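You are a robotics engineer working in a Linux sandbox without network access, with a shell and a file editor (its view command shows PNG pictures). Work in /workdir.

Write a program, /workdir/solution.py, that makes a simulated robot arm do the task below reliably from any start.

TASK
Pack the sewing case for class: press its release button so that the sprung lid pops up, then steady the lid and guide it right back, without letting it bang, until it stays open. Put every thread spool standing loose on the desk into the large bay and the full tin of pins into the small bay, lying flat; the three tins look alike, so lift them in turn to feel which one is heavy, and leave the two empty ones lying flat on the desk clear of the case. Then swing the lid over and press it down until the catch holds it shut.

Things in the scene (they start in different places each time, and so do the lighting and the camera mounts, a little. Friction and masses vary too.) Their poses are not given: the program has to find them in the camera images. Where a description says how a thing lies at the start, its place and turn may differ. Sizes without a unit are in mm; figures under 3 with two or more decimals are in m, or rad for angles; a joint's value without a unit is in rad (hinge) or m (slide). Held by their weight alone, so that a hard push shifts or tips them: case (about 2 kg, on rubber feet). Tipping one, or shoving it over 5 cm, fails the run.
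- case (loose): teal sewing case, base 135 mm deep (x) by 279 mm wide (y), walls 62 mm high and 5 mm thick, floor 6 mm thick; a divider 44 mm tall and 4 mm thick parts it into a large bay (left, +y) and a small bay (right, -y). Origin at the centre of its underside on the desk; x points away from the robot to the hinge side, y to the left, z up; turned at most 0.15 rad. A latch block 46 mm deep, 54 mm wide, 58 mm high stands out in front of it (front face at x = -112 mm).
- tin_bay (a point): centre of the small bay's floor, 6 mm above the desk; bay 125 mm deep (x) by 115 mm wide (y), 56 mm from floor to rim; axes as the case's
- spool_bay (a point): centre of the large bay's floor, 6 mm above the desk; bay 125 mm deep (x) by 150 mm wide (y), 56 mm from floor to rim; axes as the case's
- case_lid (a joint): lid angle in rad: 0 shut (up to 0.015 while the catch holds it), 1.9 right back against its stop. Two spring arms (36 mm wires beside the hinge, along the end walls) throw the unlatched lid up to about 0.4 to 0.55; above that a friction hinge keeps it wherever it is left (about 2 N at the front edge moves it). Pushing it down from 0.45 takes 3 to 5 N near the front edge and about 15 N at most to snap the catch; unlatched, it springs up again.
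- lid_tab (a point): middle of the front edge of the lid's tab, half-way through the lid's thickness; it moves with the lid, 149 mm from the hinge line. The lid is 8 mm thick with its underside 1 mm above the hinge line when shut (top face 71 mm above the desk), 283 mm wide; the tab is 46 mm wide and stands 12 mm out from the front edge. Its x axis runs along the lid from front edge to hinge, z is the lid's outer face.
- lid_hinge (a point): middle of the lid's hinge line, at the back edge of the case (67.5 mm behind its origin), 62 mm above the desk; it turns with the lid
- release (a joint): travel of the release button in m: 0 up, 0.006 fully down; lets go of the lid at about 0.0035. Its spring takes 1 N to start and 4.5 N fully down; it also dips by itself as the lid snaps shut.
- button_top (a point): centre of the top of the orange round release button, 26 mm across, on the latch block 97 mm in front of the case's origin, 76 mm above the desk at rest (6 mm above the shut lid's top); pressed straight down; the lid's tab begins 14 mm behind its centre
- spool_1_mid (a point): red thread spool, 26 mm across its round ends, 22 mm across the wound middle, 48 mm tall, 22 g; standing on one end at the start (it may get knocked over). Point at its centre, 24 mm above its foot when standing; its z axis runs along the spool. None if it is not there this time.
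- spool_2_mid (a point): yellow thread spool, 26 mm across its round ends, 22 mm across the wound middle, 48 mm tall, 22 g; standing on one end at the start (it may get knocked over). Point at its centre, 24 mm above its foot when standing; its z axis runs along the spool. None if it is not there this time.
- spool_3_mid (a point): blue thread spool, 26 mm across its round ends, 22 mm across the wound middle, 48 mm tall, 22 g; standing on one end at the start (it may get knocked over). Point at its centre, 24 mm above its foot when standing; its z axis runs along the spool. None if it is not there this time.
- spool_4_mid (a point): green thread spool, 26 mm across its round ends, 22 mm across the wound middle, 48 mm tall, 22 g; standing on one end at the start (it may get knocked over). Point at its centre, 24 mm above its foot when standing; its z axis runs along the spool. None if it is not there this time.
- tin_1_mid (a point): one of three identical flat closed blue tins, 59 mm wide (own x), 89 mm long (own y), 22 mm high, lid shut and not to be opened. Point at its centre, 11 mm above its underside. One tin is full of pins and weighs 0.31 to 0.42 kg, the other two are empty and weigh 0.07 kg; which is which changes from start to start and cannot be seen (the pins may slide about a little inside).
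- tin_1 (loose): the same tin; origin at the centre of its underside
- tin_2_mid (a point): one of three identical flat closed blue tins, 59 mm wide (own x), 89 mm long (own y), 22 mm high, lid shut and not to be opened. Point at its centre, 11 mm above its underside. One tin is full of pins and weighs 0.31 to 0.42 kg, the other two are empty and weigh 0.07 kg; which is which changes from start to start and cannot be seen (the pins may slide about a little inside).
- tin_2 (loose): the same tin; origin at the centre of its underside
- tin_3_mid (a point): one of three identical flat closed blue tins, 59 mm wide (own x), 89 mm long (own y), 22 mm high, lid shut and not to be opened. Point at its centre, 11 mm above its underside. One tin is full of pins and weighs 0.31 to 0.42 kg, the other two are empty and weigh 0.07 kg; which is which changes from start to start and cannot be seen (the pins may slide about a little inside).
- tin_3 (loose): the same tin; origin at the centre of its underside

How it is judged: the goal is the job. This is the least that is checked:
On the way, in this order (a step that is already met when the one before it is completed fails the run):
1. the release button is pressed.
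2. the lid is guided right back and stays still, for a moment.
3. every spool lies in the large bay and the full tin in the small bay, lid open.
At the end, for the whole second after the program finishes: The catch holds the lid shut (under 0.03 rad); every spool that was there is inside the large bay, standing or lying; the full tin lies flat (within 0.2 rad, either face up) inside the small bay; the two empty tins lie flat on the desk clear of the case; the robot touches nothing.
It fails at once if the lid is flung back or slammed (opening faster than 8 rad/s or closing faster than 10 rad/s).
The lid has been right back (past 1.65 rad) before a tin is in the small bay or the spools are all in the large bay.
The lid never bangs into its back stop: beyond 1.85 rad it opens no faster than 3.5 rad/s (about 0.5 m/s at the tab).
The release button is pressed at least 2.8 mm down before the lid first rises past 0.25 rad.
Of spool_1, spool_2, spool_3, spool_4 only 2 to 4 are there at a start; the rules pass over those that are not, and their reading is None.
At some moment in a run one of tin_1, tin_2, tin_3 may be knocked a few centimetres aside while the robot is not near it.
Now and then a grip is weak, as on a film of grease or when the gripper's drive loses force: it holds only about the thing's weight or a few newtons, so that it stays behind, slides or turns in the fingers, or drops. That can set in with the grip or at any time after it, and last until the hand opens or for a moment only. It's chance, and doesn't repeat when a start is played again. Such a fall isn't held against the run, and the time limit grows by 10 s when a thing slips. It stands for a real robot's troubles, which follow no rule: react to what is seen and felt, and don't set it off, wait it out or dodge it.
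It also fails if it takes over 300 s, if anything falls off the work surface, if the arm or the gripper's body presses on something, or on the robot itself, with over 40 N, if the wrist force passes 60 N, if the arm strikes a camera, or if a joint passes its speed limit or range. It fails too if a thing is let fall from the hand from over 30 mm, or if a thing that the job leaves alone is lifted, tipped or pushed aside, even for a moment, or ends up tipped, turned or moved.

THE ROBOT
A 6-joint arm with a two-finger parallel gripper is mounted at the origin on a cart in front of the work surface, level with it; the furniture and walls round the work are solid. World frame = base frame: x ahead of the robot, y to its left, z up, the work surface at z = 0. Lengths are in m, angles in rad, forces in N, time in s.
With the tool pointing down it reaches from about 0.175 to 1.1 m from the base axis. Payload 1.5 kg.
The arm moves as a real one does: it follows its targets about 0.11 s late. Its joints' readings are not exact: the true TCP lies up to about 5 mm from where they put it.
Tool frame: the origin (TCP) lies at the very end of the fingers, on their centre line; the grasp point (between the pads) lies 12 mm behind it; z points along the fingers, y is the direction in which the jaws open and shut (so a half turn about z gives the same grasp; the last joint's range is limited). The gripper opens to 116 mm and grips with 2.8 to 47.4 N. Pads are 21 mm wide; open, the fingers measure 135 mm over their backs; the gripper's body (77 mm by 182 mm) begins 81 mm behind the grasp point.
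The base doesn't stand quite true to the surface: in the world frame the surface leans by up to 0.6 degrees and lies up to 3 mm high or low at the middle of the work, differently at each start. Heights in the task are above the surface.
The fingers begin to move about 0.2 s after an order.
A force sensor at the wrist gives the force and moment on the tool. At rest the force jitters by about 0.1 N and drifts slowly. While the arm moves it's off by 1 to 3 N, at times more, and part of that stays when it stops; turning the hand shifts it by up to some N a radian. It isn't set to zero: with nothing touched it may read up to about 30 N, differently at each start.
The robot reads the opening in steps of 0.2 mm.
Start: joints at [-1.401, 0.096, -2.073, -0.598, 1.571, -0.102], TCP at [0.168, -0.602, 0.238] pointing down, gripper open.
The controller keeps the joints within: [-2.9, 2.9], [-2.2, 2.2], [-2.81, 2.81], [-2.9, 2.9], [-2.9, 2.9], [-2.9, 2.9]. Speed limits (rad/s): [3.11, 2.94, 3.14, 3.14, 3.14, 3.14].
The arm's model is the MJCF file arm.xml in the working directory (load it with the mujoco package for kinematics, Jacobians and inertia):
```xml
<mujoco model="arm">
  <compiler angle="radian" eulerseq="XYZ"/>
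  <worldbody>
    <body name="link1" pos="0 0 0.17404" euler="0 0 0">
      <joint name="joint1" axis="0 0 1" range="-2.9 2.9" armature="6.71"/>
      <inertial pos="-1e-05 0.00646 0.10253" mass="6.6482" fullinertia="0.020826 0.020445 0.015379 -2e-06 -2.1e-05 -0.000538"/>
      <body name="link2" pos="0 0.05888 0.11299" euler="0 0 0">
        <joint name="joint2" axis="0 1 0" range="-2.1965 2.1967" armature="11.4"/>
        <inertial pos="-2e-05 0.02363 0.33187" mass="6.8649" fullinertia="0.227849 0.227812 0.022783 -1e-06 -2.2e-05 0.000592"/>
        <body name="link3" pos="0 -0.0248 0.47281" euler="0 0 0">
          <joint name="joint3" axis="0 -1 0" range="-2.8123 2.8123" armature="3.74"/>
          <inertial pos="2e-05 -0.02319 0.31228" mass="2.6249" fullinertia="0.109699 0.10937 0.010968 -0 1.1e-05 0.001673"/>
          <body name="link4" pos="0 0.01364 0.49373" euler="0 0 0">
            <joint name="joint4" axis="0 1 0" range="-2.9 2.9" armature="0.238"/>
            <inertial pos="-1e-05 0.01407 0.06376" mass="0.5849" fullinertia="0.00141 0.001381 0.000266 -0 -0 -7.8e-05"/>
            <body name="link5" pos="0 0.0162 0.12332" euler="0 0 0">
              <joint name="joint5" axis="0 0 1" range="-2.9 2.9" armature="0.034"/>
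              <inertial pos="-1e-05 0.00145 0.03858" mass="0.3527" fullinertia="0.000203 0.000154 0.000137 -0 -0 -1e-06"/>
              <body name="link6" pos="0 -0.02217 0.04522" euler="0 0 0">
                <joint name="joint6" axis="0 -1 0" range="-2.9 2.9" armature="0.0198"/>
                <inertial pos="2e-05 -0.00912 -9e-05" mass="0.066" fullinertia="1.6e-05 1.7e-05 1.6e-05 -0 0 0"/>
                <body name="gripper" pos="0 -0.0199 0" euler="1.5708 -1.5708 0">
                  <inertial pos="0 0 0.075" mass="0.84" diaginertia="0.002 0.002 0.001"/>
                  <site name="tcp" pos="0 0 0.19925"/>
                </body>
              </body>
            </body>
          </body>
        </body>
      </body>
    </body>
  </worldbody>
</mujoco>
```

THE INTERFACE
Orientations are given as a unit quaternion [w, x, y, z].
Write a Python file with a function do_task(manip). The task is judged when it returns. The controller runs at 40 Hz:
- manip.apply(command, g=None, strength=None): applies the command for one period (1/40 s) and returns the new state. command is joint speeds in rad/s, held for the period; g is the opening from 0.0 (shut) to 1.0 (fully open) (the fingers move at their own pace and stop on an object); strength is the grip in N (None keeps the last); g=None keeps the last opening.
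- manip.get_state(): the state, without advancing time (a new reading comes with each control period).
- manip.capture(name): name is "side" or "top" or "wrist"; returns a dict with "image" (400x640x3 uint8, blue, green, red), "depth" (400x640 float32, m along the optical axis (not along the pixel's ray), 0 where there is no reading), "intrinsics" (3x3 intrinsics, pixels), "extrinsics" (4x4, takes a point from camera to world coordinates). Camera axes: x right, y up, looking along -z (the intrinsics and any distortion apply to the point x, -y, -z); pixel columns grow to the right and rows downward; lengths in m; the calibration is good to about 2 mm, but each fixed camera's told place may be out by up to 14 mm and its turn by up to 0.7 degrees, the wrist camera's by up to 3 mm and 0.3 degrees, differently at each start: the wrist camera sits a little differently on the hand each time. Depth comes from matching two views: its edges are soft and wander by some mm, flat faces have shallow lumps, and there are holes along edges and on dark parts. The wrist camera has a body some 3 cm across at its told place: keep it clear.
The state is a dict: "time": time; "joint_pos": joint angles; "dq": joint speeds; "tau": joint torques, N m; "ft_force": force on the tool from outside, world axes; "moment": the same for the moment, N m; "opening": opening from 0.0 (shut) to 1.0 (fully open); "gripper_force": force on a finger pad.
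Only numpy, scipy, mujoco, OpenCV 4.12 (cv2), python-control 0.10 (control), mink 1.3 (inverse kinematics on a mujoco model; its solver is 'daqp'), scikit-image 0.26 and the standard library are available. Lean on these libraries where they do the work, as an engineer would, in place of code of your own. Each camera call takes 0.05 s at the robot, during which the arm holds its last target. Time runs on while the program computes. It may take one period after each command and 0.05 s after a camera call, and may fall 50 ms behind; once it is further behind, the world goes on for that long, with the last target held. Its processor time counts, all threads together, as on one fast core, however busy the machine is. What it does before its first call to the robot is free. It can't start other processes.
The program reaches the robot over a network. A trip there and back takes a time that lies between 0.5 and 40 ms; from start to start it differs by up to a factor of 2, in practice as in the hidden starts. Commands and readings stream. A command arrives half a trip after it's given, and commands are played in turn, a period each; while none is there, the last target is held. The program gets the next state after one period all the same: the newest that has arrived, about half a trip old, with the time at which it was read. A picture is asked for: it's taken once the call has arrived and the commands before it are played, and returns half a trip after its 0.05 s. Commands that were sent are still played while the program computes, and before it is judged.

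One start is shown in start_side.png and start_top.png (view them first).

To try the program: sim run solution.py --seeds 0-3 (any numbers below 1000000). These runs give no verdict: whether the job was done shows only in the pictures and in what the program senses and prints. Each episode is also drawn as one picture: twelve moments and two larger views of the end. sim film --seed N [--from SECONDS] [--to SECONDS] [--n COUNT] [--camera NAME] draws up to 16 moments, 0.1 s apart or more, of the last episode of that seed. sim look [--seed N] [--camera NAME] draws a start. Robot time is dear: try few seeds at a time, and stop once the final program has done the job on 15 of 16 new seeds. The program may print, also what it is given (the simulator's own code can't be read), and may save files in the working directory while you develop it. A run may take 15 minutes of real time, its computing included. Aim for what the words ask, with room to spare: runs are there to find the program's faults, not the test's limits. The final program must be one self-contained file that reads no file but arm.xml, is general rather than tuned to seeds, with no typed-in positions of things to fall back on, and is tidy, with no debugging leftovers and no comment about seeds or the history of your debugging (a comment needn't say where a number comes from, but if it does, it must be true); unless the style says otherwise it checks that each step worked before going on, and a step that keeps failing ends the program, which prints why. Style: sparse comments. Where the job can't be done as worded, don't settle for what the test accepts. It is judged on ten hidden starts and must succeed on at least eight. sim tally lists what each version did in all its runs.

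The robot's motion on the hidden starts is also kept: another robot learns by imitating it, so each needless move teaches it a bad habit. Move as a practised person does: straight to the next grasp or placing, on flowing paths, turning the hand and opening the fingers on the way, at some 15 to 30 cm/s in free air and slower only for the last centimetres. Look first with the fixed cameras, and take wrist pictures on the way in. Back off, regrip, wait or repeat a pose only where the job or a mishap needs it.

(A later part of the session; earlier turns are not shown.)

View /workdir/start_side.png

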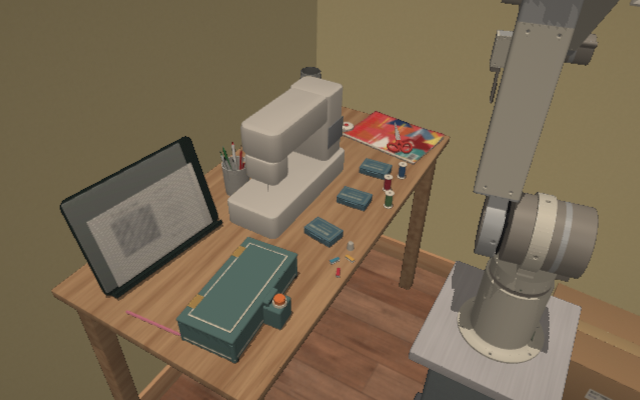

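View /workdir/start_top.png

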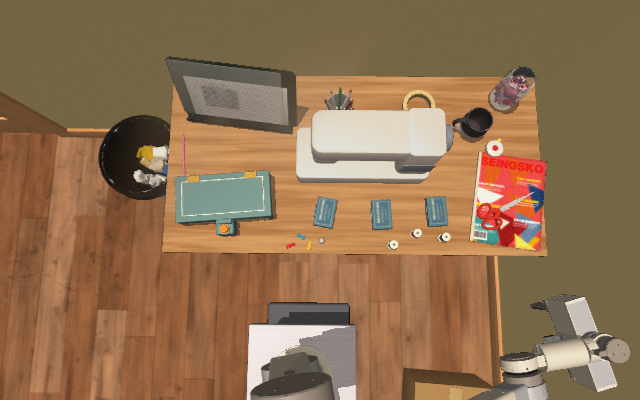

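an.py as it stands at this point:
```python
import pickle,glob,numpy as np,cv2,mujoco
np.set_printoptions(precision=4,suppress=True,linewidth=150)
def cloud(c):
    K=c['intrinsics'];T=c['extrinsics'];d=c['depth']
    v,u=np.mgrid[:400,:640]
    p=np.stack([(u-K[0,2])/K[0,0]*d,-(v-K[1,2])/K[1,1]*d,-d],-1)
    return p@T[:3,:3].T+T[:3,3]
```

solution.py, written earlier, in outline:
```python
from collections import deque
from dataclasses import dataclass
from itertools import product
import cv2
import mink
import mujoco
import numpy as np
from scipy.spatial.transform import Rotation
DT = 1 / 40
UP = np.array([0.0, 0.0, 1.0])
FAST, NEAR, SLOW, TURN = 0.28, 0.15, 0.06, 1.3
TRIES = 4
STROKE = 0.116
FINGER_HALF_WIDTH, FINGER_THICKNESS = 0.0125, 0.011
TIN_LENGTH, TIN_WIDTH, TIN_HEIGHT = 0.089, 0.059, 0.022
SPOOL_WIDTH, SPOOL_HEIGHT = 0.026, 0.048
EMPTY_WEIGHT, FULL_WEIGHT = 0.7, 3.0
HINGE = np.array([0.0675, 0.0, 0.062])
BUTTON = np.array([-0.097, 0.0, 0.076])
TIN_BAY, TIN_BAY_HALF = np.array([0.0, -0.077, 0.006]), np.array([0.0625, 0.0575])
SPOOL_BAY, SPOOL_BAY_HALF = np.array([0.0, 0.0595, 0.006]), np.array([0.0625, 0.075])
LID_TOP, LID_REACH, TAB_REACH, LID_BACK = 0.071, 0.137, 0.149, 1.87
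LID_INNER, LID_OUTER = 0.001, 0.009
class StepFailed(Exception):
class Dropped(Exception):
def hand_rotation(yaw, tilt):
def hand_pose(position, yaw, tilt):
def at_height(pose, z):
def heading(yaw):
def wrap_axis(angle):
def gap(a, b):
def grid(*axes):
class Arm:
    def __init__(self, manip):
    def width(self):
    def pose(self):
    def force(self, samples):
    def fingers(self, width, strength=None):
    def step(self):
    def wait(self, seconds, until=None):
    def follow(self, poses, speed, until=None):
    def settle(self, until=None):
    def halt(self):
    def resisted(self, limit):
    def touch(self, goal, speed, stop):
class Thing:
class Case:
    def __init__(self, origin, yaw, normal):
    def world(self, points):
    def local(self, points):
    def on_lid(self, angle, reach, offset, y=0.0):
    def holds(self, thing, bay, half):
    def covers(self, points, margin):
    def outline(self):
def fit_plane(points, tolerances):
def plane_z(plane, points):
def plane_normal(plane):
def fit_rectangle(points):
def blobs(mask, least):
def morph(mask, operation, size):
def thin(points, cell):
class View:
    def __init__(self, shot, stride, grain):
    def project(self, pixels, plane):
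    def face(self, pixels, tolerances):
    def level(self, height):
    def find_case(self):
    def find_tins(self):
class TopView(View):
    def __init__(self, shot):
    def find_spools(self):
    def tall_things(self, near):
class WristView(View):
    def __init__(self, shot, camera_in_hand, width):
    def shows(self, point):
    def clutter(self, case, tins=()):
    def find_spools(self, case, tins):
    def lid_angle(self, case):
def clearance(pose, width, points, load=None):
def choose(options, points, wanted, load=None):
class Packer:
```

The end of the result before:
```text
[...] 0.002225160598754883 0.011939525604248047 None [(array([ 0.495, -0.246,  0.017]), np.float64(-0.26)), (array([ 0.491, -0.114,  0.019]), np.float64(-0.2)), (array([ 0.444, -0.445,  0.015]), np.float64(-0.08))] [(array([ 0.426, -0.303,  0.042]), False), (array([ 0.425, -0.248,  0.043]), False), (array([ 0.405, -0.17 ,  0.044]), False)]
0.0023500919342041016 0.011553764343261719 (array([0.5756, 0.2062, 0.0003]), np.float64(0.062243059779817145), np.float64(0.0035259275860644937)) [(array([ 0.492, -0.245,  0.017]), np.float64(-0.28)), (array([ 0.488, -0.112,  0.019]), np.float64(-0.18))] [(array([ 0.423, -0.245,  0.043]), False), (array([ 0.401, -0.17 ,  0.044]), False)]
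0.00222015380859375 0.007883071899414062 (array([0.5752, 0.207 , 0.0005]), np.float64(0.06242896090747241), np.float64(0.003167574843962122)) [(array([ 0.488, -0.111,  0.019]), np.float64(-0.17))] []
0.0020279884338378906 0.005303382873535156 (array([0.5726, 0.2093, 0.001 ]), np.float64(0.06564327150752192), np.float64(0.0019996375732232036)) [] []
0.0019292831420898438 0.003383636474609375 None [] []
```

```bash
cd /workdir; cat > t2.py <<'E'
from an import *
import solution as s,time
for f in sorted(glob.glob('d/p_*')):
    d=pickle.load(open(f,'rb'))
    for k in('top','top2'):
        v=s.TopView(d[k]);print(f,k)
        for px in s.blobs(v.white&(v.height>.005)&(v.height<.08),12):
            c,l,w,_=s.fit_rectangle(v.project(px,v.level(.048)))
            if len(px[0])<250 and np.percentile(v.height[px],75)>.018 and c[0]<.55 and c[0]>.3 and w>.012: print('  ',len(px[0]),c,round(l*1e3),round(w*1e3),np.percentile(v.height[px],[50,75]),v.valid[px].mean().round(2),np.median(v.saturation[px]),np.median(v.value[px]))
E
python t2.py
```

```text
d/p_1799219572_554.pkl top
   56 [ 0.4295 -0.1382] 25 21 [0.0391 0.0434] 1.0 43.5 246.5
   52 [ 0.4152 -0.437 ] 21 21 [0.0345 0.0411] 1.0 41.0 247.0
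   50 [ 0.3983 -0.2315] 24 21 [0.0324 0.0382] 1.0 41.0 245.0
   42 [0.3888 0.219 ] 27 15 [0.0497 0.0563] 1.0 61.0 143.0
d/p_1799219572_554.pkl top2
   50 [ 0.4302 -0.1389] 23 21 [0.0375 0.0421] 1.0 43.5 247.0
   52 [ 0.4151 -0.4368] 21 21 [0.0355 0.0404] 1.0 42.0 247.0
   57 [ 0.3988 -0.2317] 27 22 [0.0338 0.0401] 1.0 42.0 246.0
   43 [0.3888 0.219 ] 27 15 [0.0528 0.0589] 1.0 61.0 143.0
d/p_1799219572_674.pkl top
   239 [ 0.4964 -0.2339] 84 55 [0.0198 0.023 ] 1.0 41.0 162.0
   246 [ 0.4694 -0.3688] 87 55 [0.0207 0.0234] 1.0 42.5 157.0
   59 [ 0.4619 -0.459 ] 24 21 [0.0394 0.045 ] 1.0 24.0 249.0
   65 [ 0.3874 -0.3138] 27 24 [0.034  0.0409] 1.0 24.0 248.0
d/p_1799219572_674.pkl top2
   241 [ 0.4695 -0.3689] 87 55 [0.0194 0.0219] 1.0 42.0 157.0
   53 [ 0.462  -0.4592] 24 21 [0.0327 0.0386] 1.0 24.0 249.0
   61 [ 0.3874 -0.3129] 26 24 [0.0296 0.0356] 1.0 25.0 248.0
d/p_1799219572_821.pkl top
   56 [ 0.4538 -0.1269] 26 19 [0.0291 0.0355] 1.0 27.5 249.0
   62 [ 0.4387 -0.2941] 29 24 [0.0351 0.0409] 1.0 30.5 248.0
   51 [ 0.423 -0.167] 24 24 [0.0233 0.0312] 1.0 28.0 249.0
d/p_1799219572_821.pkl top2
   63 [ 0.4547 -0.1262] 24 24 [0.0326 0.0388] 1.0 28.0 249.0
   61 [ 0.4404 -0.2929] 27 24 [0.0327 0.0401] 1.0 29.0 248.0
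   43 [ 0.4186 -0.1669] 24 19 [0.0276 0.0325] 1.0 28.0 249.0
d/p_1799219573_752.pkl top
   58 [ 0.4236 -0.1378] 24 24 [0.0254 0.0345] 1.0 7.0 243.5
   61 [ 0.3999 -0.2977] 28 23 [0.0328 0.0391] 1.0 7.0 243.0
   66 [ 0.3898 -0.2128] 27 23 [0.0312 0.0364] 1.0 7.0 244.0
   80 [ 0.3842 -0.382 ] 35 25 [0.0287 0.0349] 1.0 9.0 239.5
d/p_1799219573_752.pkl top2
   247 [ 0.4766 -0.0603] 84 58 [0.0187 0.0232] 1.0 46.0 182.0
   62 [ 0.4222 -0.1377] 27 24 [0.0255 0.0326] 1.0 7.0 243.0
   77 [ 0.3985 -0.2962] 30 27 [0.0239 0.0336] 1.0 8.0 238.0
   67 [ 0.3891 -0.2121] 29 23 [0.0349 0.0422] 1.0 7.0 244.0
   60 [ 0.3843 -0.3865] 26 23 [0.027  0.0353] 1.0 9.0 244.5
d/p_1799219575_229.pkl top
   54 [ 0.4262 -0.2998] 25 21 [0.0356 0.0395] 1.0 6.0 240.0
   67 [ 0.4234 -0.2447] 29 25 [0.0305 0.0365] 1.0 11.0 242.0
   61 [ 0.4023 -0.1689] 27 21 [0.0299 0.0361] 1.0 6.0 241.0
d/p_1799219575_229.pkl top2
   66 [ 0.4268 -0.3006] 27 27 [0.0323 0.0369] 1.0 6.0 240.0
   65 [ 0.4239 -0.2431] 30 23 [0.0349 0.0387] 1.0 10.0 242.0
   58 [ 0.4016 -0.1681] 28 21 [0.0317 0.0378] 1.0 6.0 242.0
d/p_1799219575_951.pkl top
   64 [ 0.4272 -0.1269] 27 21 [0.033  0.0385] 1.0 8.0 221.0
   56 [ 0.4369 -0.4201] 28 22 [0.0313 0.0377] 1.0 8.0 224.0
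   57 [ 0.4151 -0.3527] 27 24 [0.0283 0.0351] 1.0 8.0 220.0
   54 [ 0.3995 -0.2045] 28 19 [0.0286 0.0356] 1.0 8.0 221.0
d/p_1799219575_951.pkl top2
   69 [ 0.4272 -0.1283] 27 24 [0.032 0.04 ] 1.0 8.0 221.0
   52 [ 0.435  -0.4228] 22 21 [0.0316 0.0367] 1.0 8.0 224.5
   65 [ 0.4144 -0.3532] 28 25 [0.0322 0.0373] 1.0 8.0 221.0
   63 [ 0.3993 -0.2065] 27 24 [0.0267 0.0357] 1.0 8.0 223.0
```

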